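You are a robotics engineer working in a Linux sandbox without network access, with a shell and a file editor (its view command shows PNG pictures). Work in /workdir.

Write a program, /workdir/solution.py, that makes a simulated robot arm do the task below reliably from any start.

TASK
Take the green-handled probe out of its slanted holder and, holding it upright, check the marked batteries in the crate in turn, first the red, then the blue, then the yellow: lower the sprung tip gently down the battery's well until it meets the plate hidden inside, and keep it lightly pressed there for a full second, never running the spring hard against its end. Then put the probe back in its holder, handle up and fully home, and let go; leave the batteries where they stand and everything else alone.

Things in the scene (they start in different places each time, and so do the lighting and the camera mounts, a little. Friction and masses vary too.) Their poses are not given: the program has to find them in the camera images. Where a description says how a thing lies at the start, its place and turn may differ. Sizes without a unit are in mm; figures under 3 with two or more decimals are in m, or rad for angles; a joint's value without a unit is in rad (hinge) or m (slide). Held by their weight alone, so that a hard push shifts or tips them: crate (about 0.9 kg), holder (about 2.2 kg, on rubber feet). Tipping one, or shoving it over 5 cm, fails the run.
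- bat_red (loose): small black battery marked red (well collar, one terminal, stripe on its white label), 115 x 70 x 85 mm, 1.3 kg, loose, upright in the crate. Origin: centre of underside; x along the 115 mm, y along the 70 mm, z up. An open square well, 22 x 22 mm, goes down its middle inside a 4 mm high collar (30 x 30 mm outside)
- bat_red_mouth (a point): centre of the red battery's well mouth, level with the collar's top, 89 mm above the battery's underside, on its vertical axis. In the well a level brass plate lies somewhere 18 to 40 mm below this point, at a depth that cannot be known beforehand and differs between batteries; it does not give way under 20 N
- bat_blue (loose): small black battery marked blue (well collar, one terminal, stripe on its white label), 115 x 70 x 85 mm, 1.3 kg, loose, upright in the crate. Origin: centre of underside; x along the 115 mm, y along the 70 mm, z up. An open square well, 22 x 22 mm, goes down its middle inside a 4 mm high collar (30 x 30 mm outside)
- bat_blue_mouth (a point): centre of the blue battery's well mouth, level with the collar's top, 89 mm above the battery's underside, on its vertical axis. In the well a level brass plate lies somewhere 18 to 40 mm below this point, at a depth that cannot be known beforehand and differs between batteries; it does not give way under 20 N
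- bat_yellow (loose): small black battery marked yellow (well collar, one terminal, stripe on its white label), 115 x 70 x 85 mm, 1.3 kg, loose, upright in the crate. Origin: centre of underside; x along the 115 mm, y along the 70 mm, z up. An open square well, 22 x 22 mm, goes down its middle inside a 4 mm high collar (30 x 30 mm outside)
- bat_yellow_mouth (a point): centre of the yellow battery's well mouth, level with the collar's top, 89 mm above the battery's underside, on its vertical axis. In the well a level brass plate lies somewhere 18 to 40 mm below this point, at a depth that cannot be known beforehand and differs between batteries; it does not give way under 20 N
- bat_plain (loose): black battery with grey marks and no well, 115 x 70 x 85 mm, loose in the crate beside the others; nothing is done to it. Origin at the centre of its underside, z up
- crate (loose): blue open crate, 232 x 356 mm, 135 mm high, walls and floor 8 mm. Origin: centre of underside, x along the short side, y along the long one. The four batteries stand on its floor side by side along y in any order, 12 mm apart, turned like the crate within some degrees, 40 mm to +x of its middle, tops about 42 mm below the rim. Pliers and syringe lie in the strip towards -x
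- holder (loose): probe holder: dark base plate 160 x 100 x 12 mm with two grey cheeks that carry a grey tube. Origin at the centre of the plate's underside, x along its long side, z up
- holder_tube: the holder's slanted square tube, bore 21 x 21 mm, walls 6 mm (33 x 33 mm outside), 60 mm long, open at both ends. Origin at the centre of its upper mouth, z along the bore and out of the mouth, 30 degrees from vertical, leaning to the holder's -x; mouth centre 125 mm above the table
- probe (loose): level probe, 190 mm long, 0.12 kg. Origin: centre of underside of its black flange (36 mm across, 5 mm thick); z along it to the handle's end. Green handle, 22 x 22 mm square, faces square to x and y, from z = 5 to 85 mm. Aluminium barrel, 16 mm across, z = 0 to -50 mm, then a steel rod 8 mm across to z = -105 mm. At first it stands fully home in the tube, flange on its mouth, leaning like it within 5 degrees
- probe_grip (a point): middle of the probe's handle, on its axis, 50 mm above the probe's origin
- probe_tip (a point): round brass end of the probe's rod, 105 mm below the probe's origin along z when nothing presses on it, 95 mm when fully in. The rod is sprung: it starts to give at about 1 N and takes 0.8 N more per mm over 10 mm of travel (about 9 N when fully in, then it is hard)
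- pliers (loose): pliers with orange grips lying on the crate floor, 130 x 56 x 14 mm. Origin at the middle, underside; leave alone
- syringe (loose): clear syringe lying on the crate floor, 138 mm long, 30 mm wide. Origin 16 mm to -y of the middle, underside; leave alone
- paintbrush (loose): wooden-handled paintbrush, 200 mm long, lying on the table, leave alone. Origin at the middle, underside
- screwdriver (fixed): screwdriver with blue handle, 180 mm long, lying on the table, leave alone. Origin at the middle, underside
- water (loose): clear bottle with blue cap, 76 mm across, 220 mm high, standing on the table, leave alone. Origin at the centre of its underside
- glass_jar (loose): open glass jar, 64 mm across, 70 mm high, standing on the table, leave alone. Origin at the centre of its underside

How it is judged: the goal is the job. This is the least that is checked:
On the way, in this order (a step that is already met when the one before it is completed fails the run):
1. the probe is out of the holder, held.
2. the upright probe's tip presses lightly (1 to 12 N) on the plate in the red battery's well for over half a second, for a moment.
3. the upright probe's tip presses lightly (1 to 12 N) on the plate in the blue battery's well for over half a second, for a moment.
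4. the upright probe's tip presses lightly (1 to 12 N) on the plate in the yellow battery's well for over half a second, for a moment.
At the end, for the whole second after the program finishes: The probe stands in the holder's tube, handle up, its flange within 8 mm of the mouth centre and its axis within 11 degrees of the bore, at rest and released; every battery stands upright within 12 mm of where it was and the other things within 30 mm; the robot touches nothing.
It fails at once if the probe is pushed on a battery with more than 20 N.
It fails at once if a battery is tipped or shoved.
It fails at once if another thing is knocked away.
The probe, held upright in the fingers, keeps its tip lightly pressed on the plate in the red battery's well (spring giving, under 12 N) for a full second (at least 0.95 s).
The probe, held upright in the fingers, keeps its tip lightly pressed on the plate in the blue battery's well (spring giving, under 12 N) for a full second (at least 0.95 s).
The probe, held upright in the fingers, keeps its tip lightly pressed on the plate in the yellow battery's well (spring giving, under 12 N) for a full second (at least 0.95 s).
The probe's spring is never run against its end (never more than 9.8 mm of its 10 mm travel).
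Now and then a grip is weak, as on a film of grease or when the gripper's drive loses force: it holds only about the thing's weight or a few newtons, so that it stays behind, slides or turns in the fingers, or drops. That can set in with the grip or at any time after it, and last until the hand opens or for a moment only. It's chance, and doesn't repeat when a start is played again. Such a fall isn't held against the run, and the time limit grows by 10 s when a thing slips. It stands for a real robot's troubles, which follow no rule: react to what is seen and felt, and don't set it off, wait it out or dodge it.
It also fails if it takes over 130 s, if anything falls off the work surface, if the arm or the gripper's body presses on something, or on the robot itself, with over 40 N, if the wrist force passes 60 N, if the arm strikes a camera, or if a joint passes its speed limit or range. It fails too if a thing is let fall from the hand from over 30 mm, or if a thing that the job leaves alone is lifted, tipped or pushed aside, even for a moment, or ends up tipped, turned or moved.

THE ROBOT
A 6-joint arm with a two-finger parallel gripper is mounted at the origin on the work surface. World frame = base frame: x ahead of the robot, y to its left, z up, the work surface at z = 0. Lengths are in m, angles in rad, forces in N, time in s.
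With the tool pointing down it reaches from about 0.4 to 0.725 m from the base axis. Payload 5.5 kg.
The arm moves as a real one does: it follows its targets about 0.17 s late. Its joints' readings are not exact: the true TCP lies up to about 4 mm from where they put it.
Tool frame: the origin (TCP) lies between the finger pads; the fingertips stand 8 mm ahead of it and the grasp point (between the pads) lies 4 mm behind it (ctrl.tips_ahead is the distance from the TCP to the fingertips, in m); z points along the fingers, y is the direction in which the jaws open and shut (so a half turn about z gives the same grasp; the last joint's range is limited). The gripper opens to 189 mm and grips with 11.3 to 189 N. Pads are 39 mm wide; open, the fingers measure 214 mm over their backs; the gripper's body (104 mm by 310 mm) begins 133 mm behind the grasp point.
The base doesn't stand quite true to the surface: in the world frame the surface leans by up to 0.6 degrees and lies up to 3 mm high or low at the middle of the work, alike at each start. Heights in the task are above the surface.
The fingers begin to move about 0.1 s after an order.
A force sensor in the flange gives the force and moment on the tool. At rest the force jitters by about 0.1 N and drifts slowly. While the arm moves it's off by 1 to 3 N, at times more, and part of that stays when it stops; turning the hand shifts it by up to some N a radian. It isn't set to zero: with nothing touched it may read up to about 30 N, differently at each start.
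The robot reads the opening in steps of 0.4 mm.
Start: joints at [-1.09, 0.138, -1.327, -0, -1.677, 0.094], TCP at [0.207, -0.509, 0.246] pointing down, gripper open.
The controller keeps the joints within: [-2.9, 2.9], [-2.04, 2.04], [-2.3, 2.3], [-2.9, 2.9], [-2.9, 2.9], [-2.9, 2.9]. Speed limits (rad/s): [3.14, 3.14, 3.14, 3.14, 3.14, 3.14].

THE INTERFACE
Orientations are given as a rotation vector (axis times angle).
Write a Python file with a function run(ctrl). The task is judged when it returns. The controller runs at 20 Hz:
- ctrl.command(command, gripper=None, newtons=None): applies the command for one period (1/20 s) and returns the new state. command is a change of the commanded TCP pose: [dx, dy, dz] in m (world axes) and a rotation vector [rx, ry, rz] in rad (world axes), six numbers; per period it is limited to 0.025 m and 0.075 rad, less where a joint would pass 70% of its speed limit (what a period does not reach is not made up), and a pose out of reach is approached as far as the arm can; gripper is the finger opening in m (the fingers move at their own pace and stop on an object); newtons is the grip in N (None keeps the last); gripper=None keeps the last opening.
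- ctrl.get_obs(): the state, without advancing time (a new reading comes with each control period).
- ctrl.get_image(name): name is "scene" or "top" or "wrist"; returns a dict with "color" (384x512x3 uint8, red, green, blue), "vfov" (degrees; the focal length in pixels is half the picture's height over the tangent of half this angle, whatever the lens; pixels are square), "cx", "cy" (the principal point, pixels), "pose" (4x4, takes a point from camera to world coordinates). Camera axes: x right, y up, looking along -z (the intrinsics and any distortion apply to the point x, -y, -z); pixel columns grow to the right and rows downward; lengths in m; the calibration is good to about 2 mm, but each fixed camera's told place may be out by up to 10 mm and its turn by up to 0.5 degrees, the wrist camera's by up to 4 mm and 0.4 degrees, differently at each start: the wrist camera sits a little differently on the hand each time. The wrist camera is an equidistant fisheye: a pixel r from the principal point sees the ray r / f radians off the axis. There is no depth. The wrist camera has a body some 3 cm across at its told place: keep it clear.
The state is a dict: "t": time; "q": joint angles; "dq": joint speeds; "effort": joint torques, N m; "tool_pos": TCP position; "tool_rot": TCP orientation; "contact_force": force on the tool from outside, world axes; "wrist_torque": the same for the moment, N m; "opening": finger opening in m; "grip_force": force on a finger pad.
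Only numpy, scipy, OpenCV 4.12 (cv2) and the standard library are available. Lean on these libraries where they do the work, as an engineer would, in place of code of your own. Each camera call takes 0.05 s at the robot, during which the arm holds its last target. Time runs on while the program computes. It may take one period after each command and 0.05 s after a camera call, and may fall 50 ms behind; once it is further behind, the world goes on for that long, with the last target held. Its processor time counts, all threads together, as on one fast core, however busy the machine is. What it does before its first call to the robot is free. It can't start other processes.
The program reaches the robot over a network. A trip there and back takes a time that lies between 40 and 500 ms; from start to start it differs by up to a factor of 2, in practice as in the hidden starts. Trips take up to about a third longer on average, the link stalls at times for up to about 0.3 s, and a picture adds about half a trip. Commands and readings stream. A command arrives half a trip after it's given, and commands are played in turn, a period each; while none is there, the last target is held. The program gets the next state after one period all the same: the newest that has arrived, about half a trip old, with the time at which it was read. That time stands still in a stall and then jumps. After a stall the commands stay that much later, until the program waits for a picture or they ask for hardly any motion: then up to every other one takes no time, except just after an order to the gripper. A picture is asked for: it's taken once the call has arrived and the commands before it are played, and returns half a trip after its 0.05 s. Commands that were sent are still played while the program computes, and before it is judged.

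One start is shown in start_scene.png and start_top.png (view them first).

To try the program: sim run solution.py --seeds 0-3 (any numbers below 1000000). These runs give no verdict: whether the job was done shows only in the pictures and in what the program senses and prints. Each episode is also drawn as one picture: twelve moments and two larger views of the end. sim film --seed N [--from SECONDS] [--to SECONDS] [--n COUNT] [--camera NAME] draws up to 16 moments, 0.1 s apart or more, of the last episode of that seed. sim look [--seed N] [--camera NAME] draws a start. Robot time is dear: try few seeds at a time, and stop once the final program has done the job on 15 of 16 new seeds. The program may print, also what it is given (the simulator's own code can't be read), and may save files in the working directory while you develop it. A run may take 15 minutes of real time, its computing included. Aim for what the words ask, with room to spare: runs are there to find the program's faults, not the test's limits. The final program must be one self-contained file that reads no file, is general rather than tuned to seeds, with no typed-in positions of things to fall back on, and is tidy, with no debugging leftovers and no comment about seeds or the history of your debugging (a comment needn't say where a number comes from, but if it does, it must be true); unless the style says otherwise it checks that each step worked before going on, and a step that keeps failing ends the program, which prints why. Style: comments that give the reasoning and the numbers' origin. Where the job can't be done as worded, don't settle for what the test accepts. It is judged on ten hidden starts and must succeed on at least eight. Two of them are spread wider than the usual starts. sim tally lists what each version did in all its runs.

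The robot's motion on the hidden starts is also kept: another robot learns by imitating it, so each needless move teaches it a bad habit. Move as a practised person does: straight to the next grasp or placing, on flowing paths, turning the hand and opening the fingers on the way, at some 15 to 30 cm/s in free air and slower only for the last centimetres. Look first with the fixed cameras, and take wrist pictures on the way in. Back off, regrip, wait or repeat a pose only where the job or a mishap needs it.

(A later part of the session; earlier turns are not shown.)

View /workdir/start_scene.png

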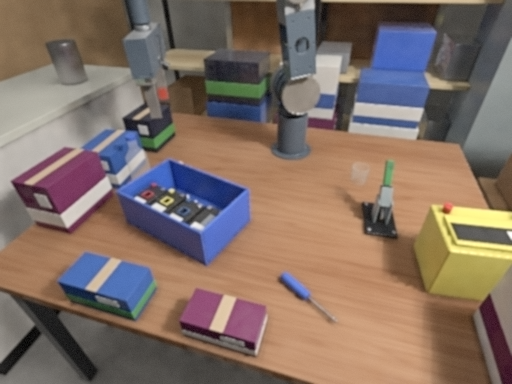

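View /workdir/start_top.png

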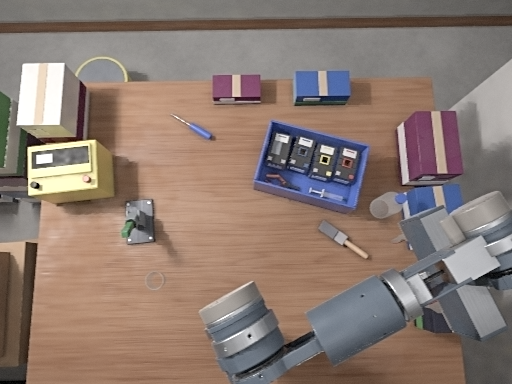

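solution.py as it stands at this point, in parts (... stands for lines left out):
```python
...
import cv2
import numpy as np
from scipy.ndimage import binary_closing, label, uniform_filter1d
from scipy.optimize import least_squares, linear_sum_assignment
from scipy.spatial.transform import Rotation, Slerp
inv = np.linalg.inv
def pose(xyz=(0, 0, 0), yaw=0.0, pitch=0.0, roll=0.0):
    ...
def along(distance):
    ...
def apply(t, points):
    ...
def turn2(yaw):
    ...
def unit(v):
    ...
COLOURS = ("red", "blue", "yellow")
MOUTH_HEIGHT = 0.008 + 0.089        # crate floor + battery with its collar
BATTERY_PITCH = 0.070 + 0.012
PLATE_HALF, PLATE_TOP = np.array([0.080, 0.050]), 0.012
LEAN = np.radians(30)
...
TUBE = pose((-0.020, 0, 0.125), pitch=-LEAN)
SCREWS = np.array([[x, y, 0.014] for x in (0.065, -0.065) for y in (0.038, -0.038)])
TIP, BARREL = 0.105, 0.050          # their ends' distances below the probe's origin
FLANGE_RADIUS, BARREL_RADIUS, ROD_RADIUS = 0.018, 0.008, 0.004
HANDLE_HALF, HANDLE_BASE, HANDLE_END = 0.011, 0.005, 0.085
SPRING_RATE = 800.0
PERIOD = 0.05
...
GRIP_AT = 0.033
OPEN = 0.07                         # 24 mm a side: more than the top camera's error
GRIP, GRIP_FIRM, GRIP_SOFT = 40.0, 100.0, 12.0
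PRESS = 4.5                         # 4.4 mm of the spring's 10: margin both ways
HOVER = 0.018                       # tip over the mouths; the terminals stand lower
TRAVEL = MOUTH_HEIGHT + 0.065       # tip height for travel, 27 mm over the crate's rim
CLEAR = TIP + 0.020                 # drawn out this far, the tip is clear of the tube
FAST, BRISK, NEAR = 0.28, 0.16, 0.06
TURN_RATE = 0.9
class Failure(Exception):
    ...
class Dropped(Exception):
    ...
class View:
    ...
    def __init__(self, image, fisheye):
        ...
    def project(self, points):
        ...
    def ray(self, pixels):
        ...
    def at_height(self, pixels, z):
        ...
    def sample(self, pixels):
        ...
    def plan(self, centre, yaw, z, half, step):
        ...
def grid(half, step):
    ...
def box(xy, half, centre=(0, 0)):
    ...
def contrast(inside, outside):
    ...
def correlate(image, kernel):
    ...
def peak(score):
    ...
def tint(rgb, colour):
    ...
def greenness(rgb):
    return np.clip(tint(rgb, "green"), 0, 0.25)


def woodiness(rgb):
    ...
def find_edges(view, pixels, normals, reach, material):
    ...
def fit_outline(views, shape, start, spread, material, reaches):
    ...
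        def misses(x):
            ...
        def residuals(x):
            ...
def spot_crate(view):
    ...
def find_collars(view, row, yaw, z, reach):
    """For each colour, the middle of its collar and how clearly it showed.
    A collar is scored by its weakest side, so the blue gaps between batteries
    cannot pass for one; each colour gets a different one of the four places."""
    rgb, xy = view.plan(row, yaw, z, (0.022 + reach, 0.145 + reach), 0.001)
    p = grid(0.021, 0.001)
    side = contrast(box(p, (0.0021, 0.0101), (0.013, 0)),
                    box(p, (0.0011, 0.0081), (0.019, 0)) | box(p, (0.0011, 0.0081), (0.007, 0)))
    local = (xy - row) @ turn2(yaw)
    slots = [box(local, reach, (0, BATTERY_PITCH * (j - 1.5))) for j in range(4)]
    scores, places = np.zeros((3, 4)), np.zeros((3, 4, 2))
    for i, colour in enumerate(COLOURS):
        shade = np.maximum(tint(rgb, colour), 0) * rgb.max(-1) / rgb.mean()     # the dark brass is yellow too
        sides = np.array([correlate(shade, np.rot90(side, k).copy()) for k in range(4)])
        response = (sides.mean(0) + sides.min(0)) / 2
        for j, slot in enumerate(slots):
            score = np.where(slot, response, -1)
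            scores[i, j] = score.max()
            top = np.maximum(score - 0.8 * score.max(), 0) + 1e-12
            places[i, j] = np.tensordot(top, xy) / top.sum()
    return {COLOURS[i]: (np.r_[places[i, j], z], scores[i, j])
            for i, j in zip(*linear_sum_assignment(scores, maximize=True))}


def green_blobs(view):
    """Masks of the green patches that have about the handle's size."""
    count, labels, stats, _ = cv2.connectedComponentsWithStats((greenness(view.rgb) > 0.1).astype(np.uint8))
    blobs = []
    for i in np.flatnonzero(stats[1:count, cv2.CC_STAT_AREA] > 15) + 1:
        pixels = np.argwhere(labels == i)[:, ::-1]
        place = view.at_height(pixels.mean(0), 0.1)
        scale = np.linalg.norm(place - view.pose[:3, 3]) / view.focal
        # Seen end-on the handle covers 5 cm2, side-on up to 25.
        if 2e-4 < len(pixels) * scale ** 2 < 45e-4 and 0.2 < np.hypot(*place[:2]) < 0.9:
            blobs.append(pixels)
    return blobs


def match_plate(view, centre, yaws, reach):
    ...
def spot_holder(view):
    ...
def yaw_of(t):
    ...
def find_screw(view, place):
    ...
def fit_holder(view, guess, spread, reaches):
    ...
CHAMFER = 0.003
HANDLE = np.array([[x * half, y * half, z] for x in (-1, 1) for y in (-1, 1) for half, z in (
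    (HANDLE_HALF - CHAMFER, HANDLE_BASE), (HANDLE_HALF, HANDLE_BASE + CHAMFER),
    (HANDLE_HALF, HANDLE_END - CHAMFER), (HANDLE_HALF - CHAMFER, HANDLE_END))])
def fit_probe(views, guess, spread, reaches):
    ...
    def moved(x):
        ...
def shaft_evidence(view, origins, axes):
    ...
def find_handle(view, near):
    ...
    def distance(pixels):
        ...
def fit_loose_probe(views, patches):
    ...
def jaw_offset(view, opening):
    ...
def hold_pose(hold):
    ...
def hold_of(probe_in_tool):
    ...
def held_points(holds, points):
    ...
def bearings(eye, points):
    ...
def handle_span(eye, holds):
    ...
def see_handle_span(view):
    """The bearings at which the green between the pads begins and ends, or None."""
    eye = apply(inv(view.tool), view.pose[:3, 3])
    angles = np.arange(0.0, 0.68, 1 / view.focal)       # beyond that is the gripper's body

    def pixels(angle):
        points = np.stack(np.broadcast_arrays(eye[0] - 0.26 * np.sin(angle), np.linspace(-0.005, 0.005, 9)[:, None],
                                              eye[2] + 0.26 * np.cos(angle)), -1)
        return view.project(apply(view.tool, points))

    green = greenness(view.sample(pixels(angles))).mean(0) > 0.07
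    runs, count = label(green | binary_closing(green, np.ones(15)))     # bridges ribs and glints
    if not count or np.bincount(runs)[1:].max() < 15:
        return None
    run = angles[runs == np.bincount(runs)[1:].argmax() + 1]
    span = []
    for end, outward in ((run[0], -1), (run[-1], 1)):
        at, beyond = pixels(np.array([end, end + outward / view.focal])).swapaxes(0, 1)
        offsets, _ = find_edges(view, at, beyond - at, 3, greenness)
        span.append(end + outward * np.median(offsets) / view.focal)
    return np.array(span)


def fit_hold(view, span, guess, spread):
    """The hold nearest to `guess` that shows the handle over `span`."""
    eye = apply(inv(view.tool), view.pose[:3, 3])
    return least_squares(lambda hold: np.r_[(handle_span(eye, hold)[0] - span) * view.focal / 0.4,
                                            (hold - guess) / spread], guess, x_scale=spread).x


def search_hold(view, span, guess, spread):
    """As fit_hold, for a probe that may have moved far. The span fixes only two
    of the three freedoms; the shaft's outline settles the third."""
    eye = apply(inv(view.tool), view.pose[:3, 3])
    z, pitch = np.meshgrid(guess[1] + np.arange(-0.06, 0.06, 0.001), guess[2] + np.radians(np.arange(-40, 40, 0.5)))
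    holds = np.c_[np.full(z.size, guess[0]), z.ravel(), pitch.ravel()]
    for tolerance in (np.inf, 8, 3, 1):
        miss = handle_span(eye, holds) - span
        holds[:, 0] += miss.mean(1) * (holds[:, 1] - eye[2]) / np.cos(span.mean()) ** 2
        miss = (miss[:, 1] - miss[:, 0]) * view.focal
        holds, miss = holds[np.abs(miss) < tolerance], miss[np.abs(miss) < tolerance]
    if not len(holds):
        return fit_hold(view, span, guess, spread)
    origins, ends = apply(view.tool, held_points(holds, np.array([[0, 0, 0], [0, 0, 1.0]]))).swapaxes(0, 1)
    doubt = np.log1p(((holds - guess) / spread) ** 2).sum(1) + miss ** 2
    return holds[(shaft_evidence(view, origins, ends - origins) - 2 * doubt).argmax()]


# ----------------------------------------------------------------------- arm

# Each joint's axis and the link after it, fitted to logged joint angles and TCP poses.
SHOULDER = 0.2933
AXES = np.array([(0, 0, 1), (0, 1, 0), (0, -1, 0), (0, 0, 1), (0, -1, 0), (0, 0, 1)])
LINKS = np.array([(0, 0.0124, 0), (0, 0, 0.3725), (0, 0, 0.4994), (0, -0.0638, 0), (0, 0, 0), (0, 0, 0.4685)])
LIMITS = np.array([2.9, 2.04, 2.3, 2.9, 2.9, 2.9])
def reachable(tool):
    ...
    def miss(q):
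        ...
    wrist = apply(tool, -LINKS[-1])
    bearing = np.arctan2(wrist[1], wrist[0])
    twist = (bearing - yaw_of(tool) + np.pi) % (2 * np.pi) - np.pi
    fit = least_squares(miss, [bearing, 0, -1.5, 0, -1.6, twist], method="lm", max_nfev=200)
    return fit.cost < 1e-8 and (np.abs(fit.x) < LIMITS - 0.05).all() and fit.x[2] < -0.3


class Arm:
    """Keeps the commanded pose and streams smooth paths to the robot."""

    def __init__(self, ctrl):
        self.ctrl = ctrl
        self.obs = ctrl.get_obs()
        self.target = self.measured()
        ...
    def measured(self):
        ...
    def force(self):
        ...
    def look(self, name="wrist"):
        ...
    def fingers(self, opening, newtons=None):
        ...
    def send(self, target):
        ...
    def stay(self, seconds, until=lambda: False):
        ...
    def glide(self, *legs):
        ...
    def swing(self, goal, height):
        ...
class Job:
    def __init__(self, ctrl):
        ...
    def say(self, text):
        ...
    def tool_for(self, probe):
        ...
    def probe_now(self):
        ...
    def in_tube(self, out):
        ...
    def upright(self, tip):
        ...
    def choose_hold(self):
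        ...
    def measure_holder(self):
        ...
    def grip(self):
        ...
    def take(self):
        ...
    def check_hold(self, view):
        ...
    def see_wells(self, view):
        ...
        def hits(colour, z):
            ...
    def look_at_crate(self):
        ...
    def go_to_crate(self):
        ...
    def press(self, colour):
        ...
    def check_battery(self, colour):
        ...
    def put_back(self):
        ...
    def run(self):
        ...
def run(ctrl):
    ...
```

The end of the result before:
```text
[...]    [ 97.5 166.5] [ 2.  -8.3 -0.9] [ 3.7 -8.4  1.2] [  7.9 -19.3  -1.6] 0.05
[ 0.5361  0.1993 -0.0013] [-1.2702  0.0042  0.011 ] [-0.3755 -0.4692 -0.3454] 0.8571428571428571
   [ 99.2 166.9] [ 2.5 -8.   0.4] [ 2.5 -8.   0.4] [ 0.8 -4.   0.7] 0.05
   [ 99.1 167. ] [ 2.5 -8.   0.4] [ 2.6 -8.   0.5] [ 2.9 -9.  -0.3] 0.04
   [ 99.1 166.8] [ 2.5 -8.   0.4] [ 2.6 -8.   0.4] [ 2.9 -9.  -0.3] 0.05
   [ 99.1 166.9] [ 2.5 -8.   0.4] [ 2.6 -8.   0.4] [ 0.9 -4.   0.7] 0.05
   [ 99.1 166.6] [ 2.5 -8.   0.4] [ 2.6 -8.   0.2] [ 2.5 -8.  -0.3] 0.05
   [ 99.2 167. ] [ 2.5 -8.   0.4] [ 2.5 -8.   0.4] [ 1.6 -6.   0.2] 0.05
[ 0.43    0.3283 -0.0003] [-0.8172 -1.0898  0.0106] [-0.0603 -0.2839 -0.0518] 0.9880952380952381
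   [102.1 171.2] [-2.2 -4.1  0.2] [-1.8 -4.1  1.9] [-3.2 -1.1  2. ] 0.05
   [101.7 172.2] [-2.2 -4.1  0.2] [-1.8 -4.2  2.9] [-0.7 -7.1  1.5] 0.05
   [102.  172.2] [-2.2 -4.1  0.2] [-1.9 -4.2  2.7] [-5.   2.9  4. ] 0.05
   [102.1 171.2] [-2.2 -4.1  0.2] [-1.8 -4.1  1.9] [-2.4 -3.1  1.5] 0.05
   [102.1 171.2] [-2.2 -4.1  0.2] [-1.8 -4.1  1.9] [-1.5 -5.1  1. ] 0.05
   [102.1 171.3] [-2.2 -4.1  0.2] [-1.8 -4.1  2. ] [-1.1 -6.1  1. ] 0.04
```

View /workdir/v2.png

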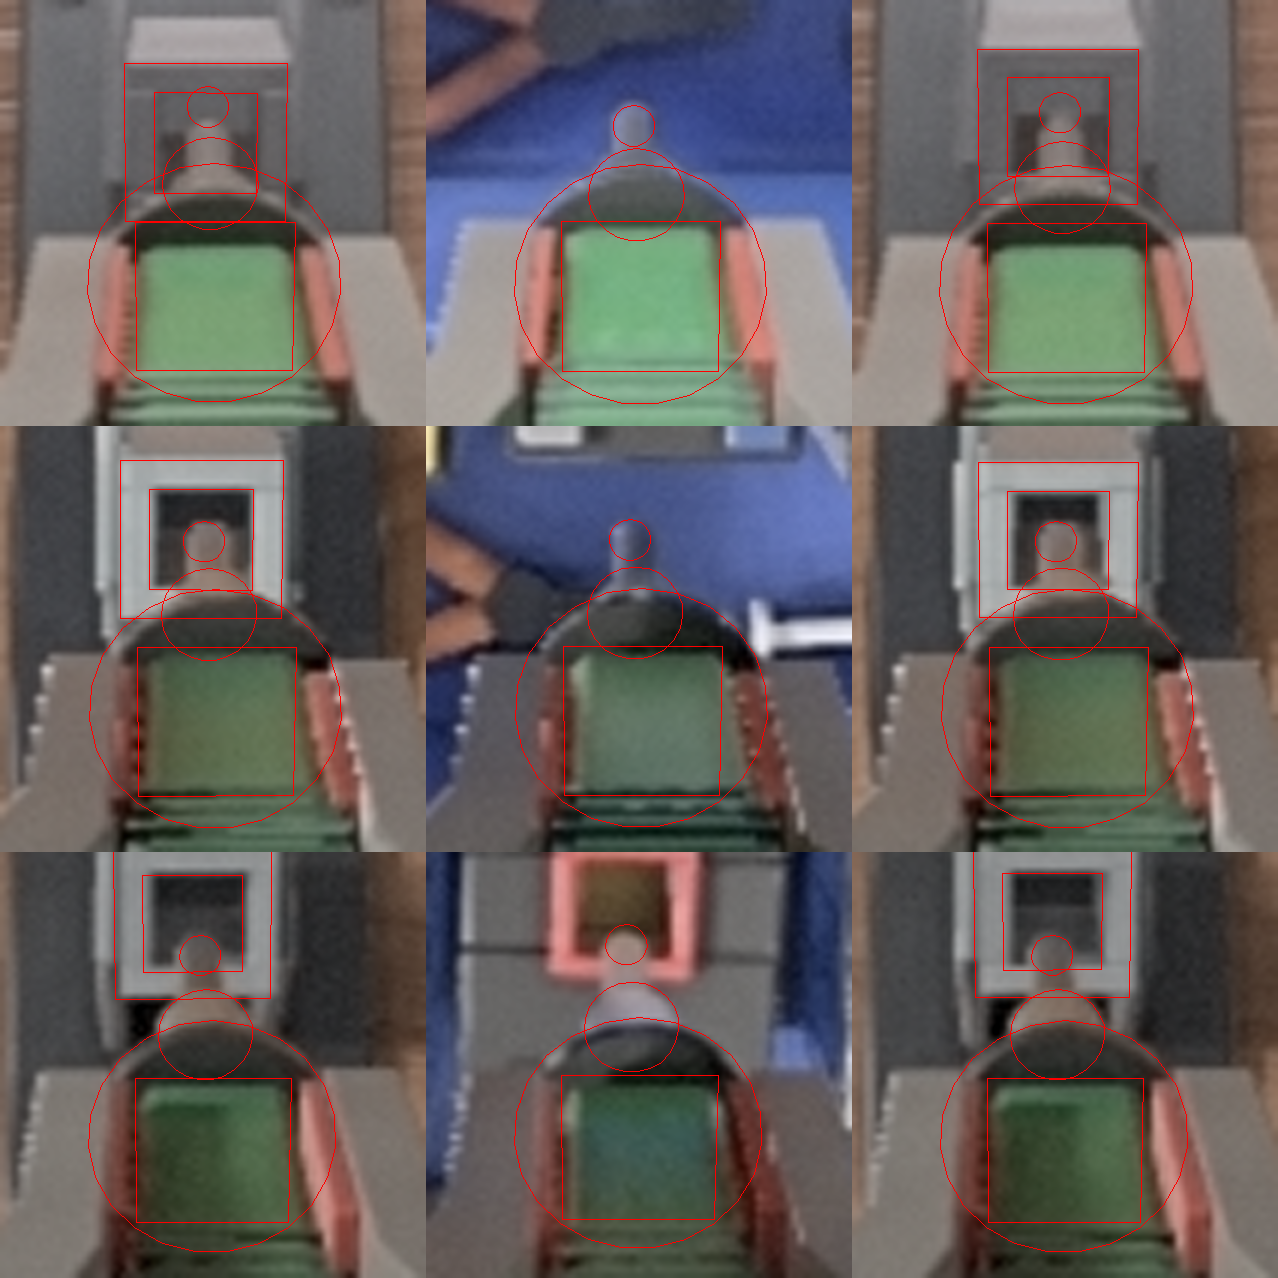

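```bash
cd /workdir; python3 - <<'E'
s=open('solution.py').read()
def rep(a,b):
    global s
    assert s.count(a)==1,a
    s=s.replace(a,b)
def between(a,b,new):
    global s
    i=s.index(a);j=s.index(b,i) if b else len(s);s=s[:i]+new+s[j:]
rep('''    return np.clip(tint(rgb, "green"), 0, 0.25)
''','''    """Weighted by brightness, since the black flange mirrors the handle dimly."""
    return np.maximum(tint(rgb, "green"), 0) * (rgb.max(-1) + 20) / 120
''')
rep("(greenness(view.rgb) > 0.1)",'(tint(view.rgb, "green") > 0.12)')
rep("green = greenness(view.sample(pixels(angles))).mean(0) > 0.07",'green = tint(view.sample(pixels(angles)), "green").mean(0) > 0.07')
rep("beyond - at, 3, greenness","beyond - at, 8, greenness")
between("def fit_hold(","# ----------------------------------------------------------------------- arm",'''def fit_hold(view, span, guess, spread):
    """The likeliest hold within about `spread` of `guess`. The handle's span
    fixes two of the three freedoms; the shaft's outline settles the third."""
    eye = apply(inv(view.tool), view.pose[:3, 3])
    z, pitch = np.meshgrid(*(guess[k] + np.arange(-min(3 * spread[k], most), min(3 * spread[k], most), step)
                             for k, most, step in ((1, 0.06, 0.001), (2, 0.7, 0.006))))
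    holds = np.c_[np.full(z.size, guess[0]), z.ravel(), pitch.ravel()]
    for tolerance in (30, 6, 2, 1):             # px; shift x to centre each hold on the span, drop the misfits
        miss = handle_span(eye, holds) - span
        holds[:, 0] += miss.mean(1) * (holds[:, 1] - eye[2]) / np.cos(span.mean()) ** 2
        miss = np.abs(miss[:, 1] - miss[:, 0]) * view.focal
        keep = miss < miss.min() + tolerance
        holds, miss = holds[keep], miss[keep]
    origins, ends = apply(view.tool, held_points(holds, np.array([[0, 0, 0], [0, 0, 1.0]]))).swapaxes(0, 1)
    doubt = np.log1p(((holds - guess) / spread) ** 2).sum(1) + miss ** 2
    return holds[(shaft_evidence(view, origins, ends - origins) - 2 * doubt).argmax()]


''')
rep('''    return {COLOURS[i]: (np.r_[places[i, j], z], scores[i, j])
            for i, j in zip(*linear_sum_assignment(scores, maximize=True))}
''','''    which, where = linear_sum_assignment(scores, maximize=True)
    middle = np.median(places[which, where] - np.outer(BATTERY_PITCH * (where - 1.5), turn2(yaw)[:, 1]), 0)
    return {COLOURS[i]: (np.r_[places[i, j], z], scores[i, j]) for i, j in zip(which, where)}, middle
''')
rep('''"""For each colour, the middle of its collar and how clearly it showed.
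''','''"""For each colour, its collar's centre and how clearly it showed; and the row's middle.
''')
between("class Arm:",None,'''def hand_points(opening):
    """Points over the fingers, the gripper's body and the camera, in the tool frame.
    A finger is 12.5 mm thick at its tip and, as the pictures show, twice that at its root."""
    fingers = [(x, side * (opening / 2 + out * (0.0125 + 0.1 * (0.008 - z))), z)
               for x in (-0.0195, 0, 0.0195) for side in (-1, 1) for out in (0, 1)
               for z in np.linspace(0.008, -0.137, 12)]
    body = [(x, y, z) for x in np.linspace(-0.052, 0.052, 6) for y in np.linspace(-0.155, 0.155, 17)
            for z in (-0.137, -0.18, -0.23)]
    return np.array(fingers + body + [(0.11, 0, -0.22)])


class Arm:
    """Keeps the commanded pose and streams smooth paths to the robot."""

    def __init__(self, ctrl):
        self.ctrl = ctrl
        self.obs = ctrl.get_obs()
        self.target = self.measured()
        self.holding = False
        self.order = {}
        self.picture_times = []
        # The camera's place on the hand, read off while the arm stands still.
        self.camera = inv(self.target) @ ctrl.get_image("wrist")["pose"]
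        self.camera_shift = 0.0
        self.obs = ctrl.get_obs()

    def measured(self):
        t = pose(self.obs["tool_pos"])
        t[:3, :3] = Rotation.from_rotvec(self.obs["tool_rot"]).as_matrix()
        return t

    def force(self):
        return np.array(self.obs["contact_force"])

    def delay(self):
        """From an order to feeling its effect: a picture's round trip and the arm's lag."""
        return np.median(self.picture_times) + ARM_LAG

    def look(self, name="wrist"):
        asked = self.obs["t"]
        view = View(self.ctrl.get_image(name), fisheye=name == "wrist")
        self.obs = self.ctrl.get_obs()
        self.picture_times.append(self.obs["t"] - asked)
        if view.fisheye:
            view.tool = view.pose @ inv(self.camera)
            view.pose[:3, 3] -= self.camera_shift * view.tool[:3, 1]
        # Commands are increments, so a stretch the arm could not reach would stay as an error.
        if np.linalg.norm(self.obs["tool_pos"] - self.target[:3, 3]) > 0.012:
            self.stay(self.delay())
            self.target = self.measured()
        return view

    def fingers(self, opening, newtons=None):
        """Order the gripper with the next command."""
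        self.order = {"gripper": opening, "newtons": newtons}
        if opening:
            self.holding = False

    def send(self, target):
        turn = Rotation.from_matrix(target[:3, :3] @ self.target[:3, :3].T).as_rotvec()
        self.obs = self.ctrl.command(np.r_[target[:3, 3] - self.target[:3, 3], turn], **self.order)
        self.target, self.order = target, {}
        if self.holding and self.obs["opening"] < HANDLE_HALF:
            raise Dropped

    def stay(self, seconds, until=lambda: False):
        for _ in range(round(seconds / PERIOD)):
            if until():
                break
            self.send(self.target)

    def grip(self, newtons):
        """Close on the handle and check that the opening is the handle's."""
        self.fingers(0.0, newtons)
        self.send(self.target)
        self.stay(self.delay() + 0.6, until=lambda: self.obs["opening"] < 2 * HANDLE_HALF + 0.002)
        self.holding = abs(self.obs["opening"] - 2 * HANDLE_HALF) < 0.004
        if not self.holding:
            raise Dropped

    def glide(self, *legs):
        """One flowing move through (pose, speed) legs. The straight legs are
        averaged over 0.4 s, which rounds the corners and eases both ends."""
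        poses, times = [self.target], [0.0]
        for goal, speed in legs:
            step = inv(poses[-1]) @ goal
            times.append(times[-1] + max(np.linalg.norm(step[:3, 3]) / speed, 1e-3,
                                         Rotation.from_matrix(step[:3, :3]).magnitude() / TURN_RATE))
            poses.append(goal)
        poses = np.array(poses)
        clock = np.clip(np.arange(-3, np.ceil(times[-1] / PERIOD) + 5) * PERIOD, 0, times[-1])
        path = np.tile(np.eye(4), (len(clock), 1, 1))
        path[:, :3, :3] = Slerp(times, Rotation.from_matrix(poses[:, :3, :3]))(clock).as_matrix()
        path[:, :3, 3] = np.transpose([np.interp(clock, times, axis) for axis in poses[:, :3, 3].T])
        for _ in range(2):
            path = uniform_filter1d(path, 5, axis=0, mode="nearest")
        path[:, :3, :3] = Rotation.from_matrix(path[:, :3, :3]).as_matrix()
        path[-1] = poses[-1]
        for target in path:
            self.send(target)


def route(start, goal, hump=0.0):
    """Legs through free air: straight, but arched by `hump` and bowed out where
    the line would come within 0.42 m of the base. The hand's turn is counted
    from the arm's own heading, so the last joint never goes the long way round."""
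    s = np.linspace(0, 1, 11)[:, None]
    arch = 4 * s * (1 - s)
    places = start[:3, 3] + s * (goal[:3, 3] - start[:3, 3]) + arch * [0, 0, hump]
    radii = np.hypot(*places[:, :2].T)
    places[:, :2] += arch * unit(places[:, :2]) * (min(0.42, radii[0], radii[-1]) - radii.min())
    tilts, yaws = [], []
    for end in (start, goal):
        tilt = Rotation.align_vectors([end[:3, 2]], [[0, 0, -1]])[0]
        bearing = np.arctan2(end[1, 3], end[0, 3])
        tilts.append(tilt.as_rotvec())
        yaws.append(bearing + wrap(yaw_of(tilt.inv().as_matrix() @ end[:3, :3]) - bearing))
    legs = []
    for share, place in zip(s[1:, 0], places[1:]):
        t = pose(place, np.interp(share, [0, 1], yaws), roll=np.pi)
        t[:3, :3] = Rotation.from_rotvec(tilts[0] + share * (tilts[1] - tilts[0])).as_matrix() @ t[:3, :3]
        legs.append((t, FAST))
    return legs


def raised(t, height):
    return pose((0, 0, height)) @ t


# ----------------------------------------------------------------------- job

class Job:
    def __init__(self, ctrl):
        self.arm = Arm(ctrl)
        top = self.arm.look("top")
        self.holder = spot_holder(top)
        self.row, self.row_yaw = spot_crate(top)
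        collars, self.row = find_collars(top, self.row, self.row_yaw, MOUTH_HEIGHT, 0.018)
        self.mouths = {colour: place for colour, (place, _) in collars.items()}
        self.sightings = {colour: [] for colour in COLOURS}
        self.todo = list(COLOURS)
        self.hold = np.zeros(3)
        self.span = None            # the handle's span in the last wrist picture
        self.slips = 0              # slips seen since the fingers last closed
        self.sure = True            # the hold was measured in the holder, not after a mishap
        self.tube_roll = 0.0        # the round probe may enter the tube at any turn about its axis,
        self.press_yaw = 0.0        # and so may the wells
        self.zero = None            # the force reading at the last wrist picture
        self.setbacks = Counter()

    def say(self, text):
        print(f"{self.arm.obs['t']:5.1f} s  {text}")

    def setback(self, what, most=3):
        self.say(what)
        self.setbacks[what] += 1
        if self.setbacks[what] > most:
            raise Failure(f"{what}, {most + 1} times")

    # -- geometry

    def tool_for(self, probe):
        return probe @ inv(hold_pose(self.hold))

    def tip(self, tool):
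        return apply(tool @ hold_pose(self.hold), (0, 0, -TIP))

    def in_tube(self, out, aside=(0, 0)):
        """The tool's pose with the probe on the bore's axis, `out` from home."""
        return self.tool_for(self.holder @ TUBE @ pose((*aside, out), self.tube_roll))

    def out_of_tube(self, tool):
        """The probe's origin in the tube's frame."""
        return (inv(self.holder @ TUBE) @ tool @ hold_pose(self.hold))[:3, 3]

    def at_holder(self):
        return np.linalg.norm(self.tip(self.arm.target) - (self.holder @ TUBE)[:3, 3]) < 0.08

    def upright(self, tip):
        return self.tool_for(pose(tip, self.press_yaw) @ along(TIP))

    def room(self, tool, opening):
        """The hand's least distance from the table, the crate, the batteries and the holder."""
        crate = pose((*self.row, self.mouths["red"][2] - MOUTH_HEIGHT), self.row_yaw) @ pose((-0.04, 0, 0))
        solids = [(crate, (x, 0, 0.0675), (0.008, 0.178, 0.0675)) for x in (-0.112, 0.112)]
        solids += [(crate, (0, y, 0.0675), (0.116, 0.008, 0.0675)) for y in (-0.174, 0.174)]
        solids += [(crate, (0.04, 0, 0.047), (0.06, 0.16, 0.047)),
                   (crate, (-0.06, 0, 0.015), (0.05, 0.17, 0.015)),     # pliers and syringe
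                   (self.holder, (0, 0, 0.006), (*PLATE_HALF, 0.006)),
                   (self.holder, (0, 0, 0.065), (0.035, 0.023, 0.065))]
        points = apply(tool, hand_points(opening))
        gaps = [(np.abs(apply(inv(frame), points) - centre) - half).max(1).min() for frame, centre, half in solids]
        return min(*gaps, points[:, 2].min() - self.holder[2, 3])

    def choose_tube_roll(self):
        for self.tube_roll in np.radians([0, 45, -45, 90, -90, 180]):
            if (reachable(self.in_tube(0)) and reachable(raised(self.in_tube(CLEAR), 0.025))
                    and self.room(self.in_tube(0), OPEN) > 0.003):
                return True
        return False

    def choose_press_yaw(self):
        for self.press_yaw in self.row_yaw + np.radians([0, 30, -30, 60, -60, 90, -90]):
            if all(reachable(self.upright(mouth + [0, 0, HOVER])) for mouth in self.mouths.values()):
                return
        self.press_yaw = self.row_yaw

    def over_crate(self, xy):
        """Upright at travel height over xy, or as near to it as the arm reaches up there."""
        for inward in np.arange(0, 0.1, 0.02):
            tool = self.upright((*(xy - inward * unit(xy)), TRAVEL))
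            if reachable(tool):
                break
        return tool

    # -- watching the grip

    def look_at_probe(self):
        """A wrist picture, and whether the probe has moved in the fingers since the last."""
        view = self.arm.look()
        self.zero = self.arm.force()
        span = see_handle_span(view)
        if span is None:
            raise Dropped
        fresh = self.span is None
        if fresh:
            self.span = handle_span(apply(inv(view.tool), view.pose[:3, 3]), self.hold)[0]
        # Changes of light and background move the edges by about 1 px; a fresh grip settles by a few.
        slipped = np.abs(span - self.span).max() * view.focal > (6 if fresh else 2.5)
        before = self.hold  # DBG
        if slipped:
            self.hold = fit_hold(view, span, self.hold, [0.008, 0.03, 0.25])
            self.slips, self.sure = self.slips + 1, False
            self.setback("the probe has moved in the fingers", most=8)
            self.arm.fingers(0.0, GRIP_FIRM)
        elif fresh:
            self.hold = fit_hold(view, span, self.hold, [0.002, 0.001, 0.025] if self.sure else [0.004, 0.004, 0.04])
        self.say(f"DBG span {((span - self.span) * view.focal).round(1)} hold {(before*[1e3,1e3,57.3]).round(1)} -> {(self.hold*[1e3,1e3,57.3]).round(1)} grip {self.arm.obs['grip_force']:.0f}")
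        if slipped or fresh:
            self.span = span
        return view, slipped

    def fit_for_work(self):
        """Is enough of the handle between the pads, with the hand not too far aslant?"""
        x, _, z = apply(inv(hold_pose(self.hold)), (0, 0, 0))
        return abs(x) < 0.02 and z < 0.07 and abs(self.hold[2]) < np.radians(36)

    # -- taking the probe

    def look_in_holder(self):
        """From the stand-off, measure the holder. Returns the probe's pose if it is home there."""
        arm = self.arm
        # Grip along the handle if the elbow allows; close to the base, with the hand a little steeper.
        self.tube_roll = 0.0
        for pitch in np.radians(np.arange(0, 31, 3)):
            self.hold = np.array([0, 0, pitch])
            if reachable(self.in_tube(0)):
                break
        else:
            raise Failure("the holder is out of reach")
        arm.fingers(OPEN)
        for _ in range(2):
            way = inv(arm.target) @ self.in_tube(STAND_OFF)
            distance = np.linalg.norm(way[:3, 3])
            if distance > 0.012 or Rotation.from_matrix(way[:3, :3]).magnitude() > 0.1:
                arm.glide(*route(arm.target, self.in_tube(STAND_OFF), min(0.05, distance / 8)))
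            view = arm.look()
            error = jaw_offset(view, arm.obs["opening"])
            arm.camera_shift += error
            view.pose[:3, 3] -= error * view.tool[:3, 1]
            yaws = yaw_of(self.holder) + np.radians(np.arange(-9, 10, 3))
            _, rough = match_plate(view, lambda _: self.holder[:2, 3], yaws, 0.04)
            holder, plate_seen = fit_holder(view, rough, [0.01, 0.01, 0.01, 0.1], (5, 2))
            if plate_seen > 0.4:
                self.holder = holder
            # The barrel has 2.5 mm and 5 degrees of play; the flange rests on the mouth.
            tube = self.holder @ TUBE
            probe, handle_seen = fit_probe([view], tube, [0.003, 0.003, 0.0002, 0.02, 0.05, 0.02], (8, 4, 2))
            d = inv(tube) @ probe
            self.say(f"DBG cam {error*1e3:.1f} holder {holder[:3,3].round(4)} {np.degrees(yaw_of(holder)):.1f} seen {plate_seen:.2f} {handle_seen:.2f} probe {(d[:3,3]*1e3).round(1)} {np.degrees(Rotation.from_matrix(d[:3,:3]).as_rotvec()).round(1)}")
            if handle_seen > 0.5 and np.linalg.norm(probe[:3, 3] - tube[:3, 3]) < 0.006:
                return probe
        return None

    def take(self, probe):
        arm = self.arm
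        # Square to the holder and centred on the handle: the pads will square the probe up.
        square = self.holder @ TUBE
        square[:3, 3] += apply(probe, (0, 0, GRIP_AT)) - apply(square, (0, 0, GRIP_AT))
        arm.glide((self.tool_for(square @ along(0.08)), BRISK), (self.tool_for(square @ along(0.015)), BRISK),
                  (self.tool_for(square), NEAR))
        arm.stay(0.1)               # with the fingers' own 0.1 s, this covers the arm's lag
        arm.grip(GRIP)
        self.hold, self.span, self.slips, self.sure = hold_of(inv(arm.measured()) @ probe), None, 0, True
        # Joints that reverse stick for a moment and pull the hand some mm off
        # line, so the barrel is started gently.
        arm.glide((self.in_tube(0.008), 0.02), (self.in_tube(BARREL), 0.08), (self.in_tube(CLEAR), BRISK))
        self.look_at_probe()

    # -- checking the batteries

    def see_wells(self, view):
        """Update the mouths from a wrist picture. Their common height comes from
        crossing the rays of all pictures so far, with the table's height at the
        holder as a weak prior; each one's x, y from the ray most nearly down it."""
        found, middle = find_collars(view, self.row, self.row_yaw, self.mouths["red"][2], 0.032)
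        eye = view.pose[:3, 3]
        clear = [colour for colour in COLOURS if found[colour][1] > 0.06]      # a bare top scores up to 0.02
        for colour in clear:
            ray = found[colour][0] - eye
            self.sightings[colour].append((eye, ray / ray[2]))
        if len(clear) == len(COLOURS):
            self.row = middle

        def hits(colour, z):
            return np.array([eye + slope * (z - eye[2]) for eye, slope in self.sightings[colour]])

        seen = [colour for colour in COLOURS if self.sightings[colour]]
        prior = self.holder[2, 3] + MOUTH_HEIGHT
        height = least_squares(lambda z: np.concatenate(
            [(z - prior) / 0.004] + [(hits(c, z[0]) - np.median(hits(c, z[0]), 0)).ravel() / 0.0005 for c in seen]),
            [prior], x_scale=0.004, loss="cauchy", f_scale=3).x[0]
        for colour in COLOURS:
            self.mouths[colour][2] = height
        for colour in seen:
            steepest = np.argmin([np.linalg.norm(slope) for _, slope in self.sightings[colour]])
            self.mouths[colour] = hits(colour, height)[steepest]
        self.say("DBG wells " + " ".join(f"{self.mouths[c].round(4)} {found[c][1]:.2f}" for c in COLOURS))

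    def go_to_crate(self, colour, short=0.1):
        """Carry the probe upright to `short` of a well and look. With the later
        picture from over that well, the offset gives the mouths' height."""
        arm, mouth = self.arm, self.mouths[colour]
        self.choose_press_yaw()
        goal = self.over_crate(mouth[:2] + short * unit(arm.target[:2, 3] - mouth[:2] + 1e-6))
        rise = raised(arm.target, max(0.0, TRAVEL - self.tip(arm.target)[2]))
        arm.glide((rise, BRISK), *route(rise, goal))
        self.see_wells(self.look_at_probe()[0])

    def press(self, mouth):
        """Feel down a well and keep the tip pressed for a second; True if it was.

        A reading is old by the time it arrives, but its position and force belong
        together, and with the spring's rate they give the depth at which the force
        would be PRESS. No order goes deeper than that, so however late the readings
        are, the spring is never asked for more than PRESS / SPRING_RATE = 6 mm."""
        arm = self.arm
        tip = self.tip(arm.target)
        # The first 4 mm need no feeling: even on the collar the spring would take them.
        ordered = 0.004 if self.sure else -0.012
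        legs = [(self.upright(mouth + [0, 0, 0.012]), BRISK)] if tip[2] > mouth[2] + 0.012 else []
        if np.linalg.norm(tip[:2] - mouth[:2]) > 0.008:
            legs.insert(0, (self.upright((*mouth[:2], max(tip[2] - 0.02, mouth[2] + HOVER))), FAST))
        elif not legs:
            ordered = mouth[2] - tip[2]             # it has slid and is in the well already
        arm.glide(*legs, (self.upright(mouth - [0, 0, ordered]), 0.04))
        speed = PRESS / SPRING_RATE / arm.delay()
        zero, forces, free, since = self.zero[2], [], [], None
        give_up = arm.obs["t"] + 0.09 / speed
        # The plate is within 40 mm; a slipping probe may ride up 20 mm more before its flange meets the fingers.
        while arm.obs["t"] < give_up and ordered < 0.075:
            depth = mouth[2] - self.tip(arm.measured())[2]
            forces.append(arm.force()[2])
            # The sensor's zero shifts with each move: renew it in the well's top 11 mm, where no plate is.
            if free is not None and depth > 0:
                free.append(forces[-1])
                if depth > 0.011:
                    zero, free = np.median(free) if len(free) > 4 and self.sure else zero, None
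            force = max(np.median(forces[-3:]) - zero, 0)
            goal = depth + (PRESS - force) / SPRING_RATE
            if force > PRESS + 2.5:
                ordered = min(ordered, max(goal, depth - 0.01))
            elif force < PRESS - 1:
                ordered = np.clip(goal, ordered, ordered + speed * PERIOD)
            arm.send(self.upright(mouth - [0, 0, ordered]))
            if force < 2.5:
                since = None
            elif since is None:
                since = arm.obs["t"]
            elif arm.obs["t"] - since > 1.1:
                self.say(f"tip held at {force:.1f} N, {depth * 1e3:.0f} mm down DBG dz {zero - self.zero[2]:.1f} lat {(self.tip(arm.measured()) - mouth)[:2].round(4)} delay {arm.delay():.2f}")
                return True
        return False

    def regrip_in_well(self):
        """Renew a grip that has slipped. The probe stands on the plate meanwhile;
        it would take about 0.35 s to lean out of the pads, so they part for less."""
        arm = self.arm
        arm.glide((raised(arm.target, (PRESS - 1.5) / SPRING_RATE), 0.02))
        arm.stay(ARM_LAG)
        arm.fingers(2 * HANDLE_HALF + 0.008)
        arm.stay(0.15)
        arm.fingers(0.0, GRIP)
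        arm.stay(0.3)
        arm.holding, self.span, self.slips = True, None, 0

    def check_battery(self, colour):
        """Press one plate, lift out, and look before moving sideways. True if it was done."""
        arm = self.arm
        if np.linalg.norm(self.tip(arm.target)[:2] - self.row) > 0.2 or not self.in_crate:
            self.go_to_crate(colour)
        while not self.sightings[colour]:
            self.setback(f"the {colour} collar is not seen", most=2)
            self.go_to_crate(colour, short=0.02 * self.setbacks[f"the {colour} collar is not seen"])
        mouth = self.mouths[colour].copy()
        pressed = self.press(mouth)
        bottom, hold = arm.measured(), self.hold
        in_well = pressed and mouth[2] - self.tip(bottom)[2] > 0.014
        if in_well and self.slips:
            self.regrip_in_well()
        # Slowly at first, as the reversing joints stick.
        arm.glide((raised(arm.target, 0.005), 0.025), (self.upright(mouth + [0, 0, HOVER]), 0.12))
        view, slipped = self.look_at_probe()
        self.see_wells(view)
        # A probe that rode up in the fingers was less deep than the arm's travel says.
        if slipped and self.hold[1] < hold[1]:
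            in_well = in_well and mouth[2] - self.tip(bottom)[2] > 0.014
        if not in_well:
            self.setback(f"the tip did not reach the {colour} battery's plate")
        return in_well
''')
open('solution.py','w').write(s)
E
```

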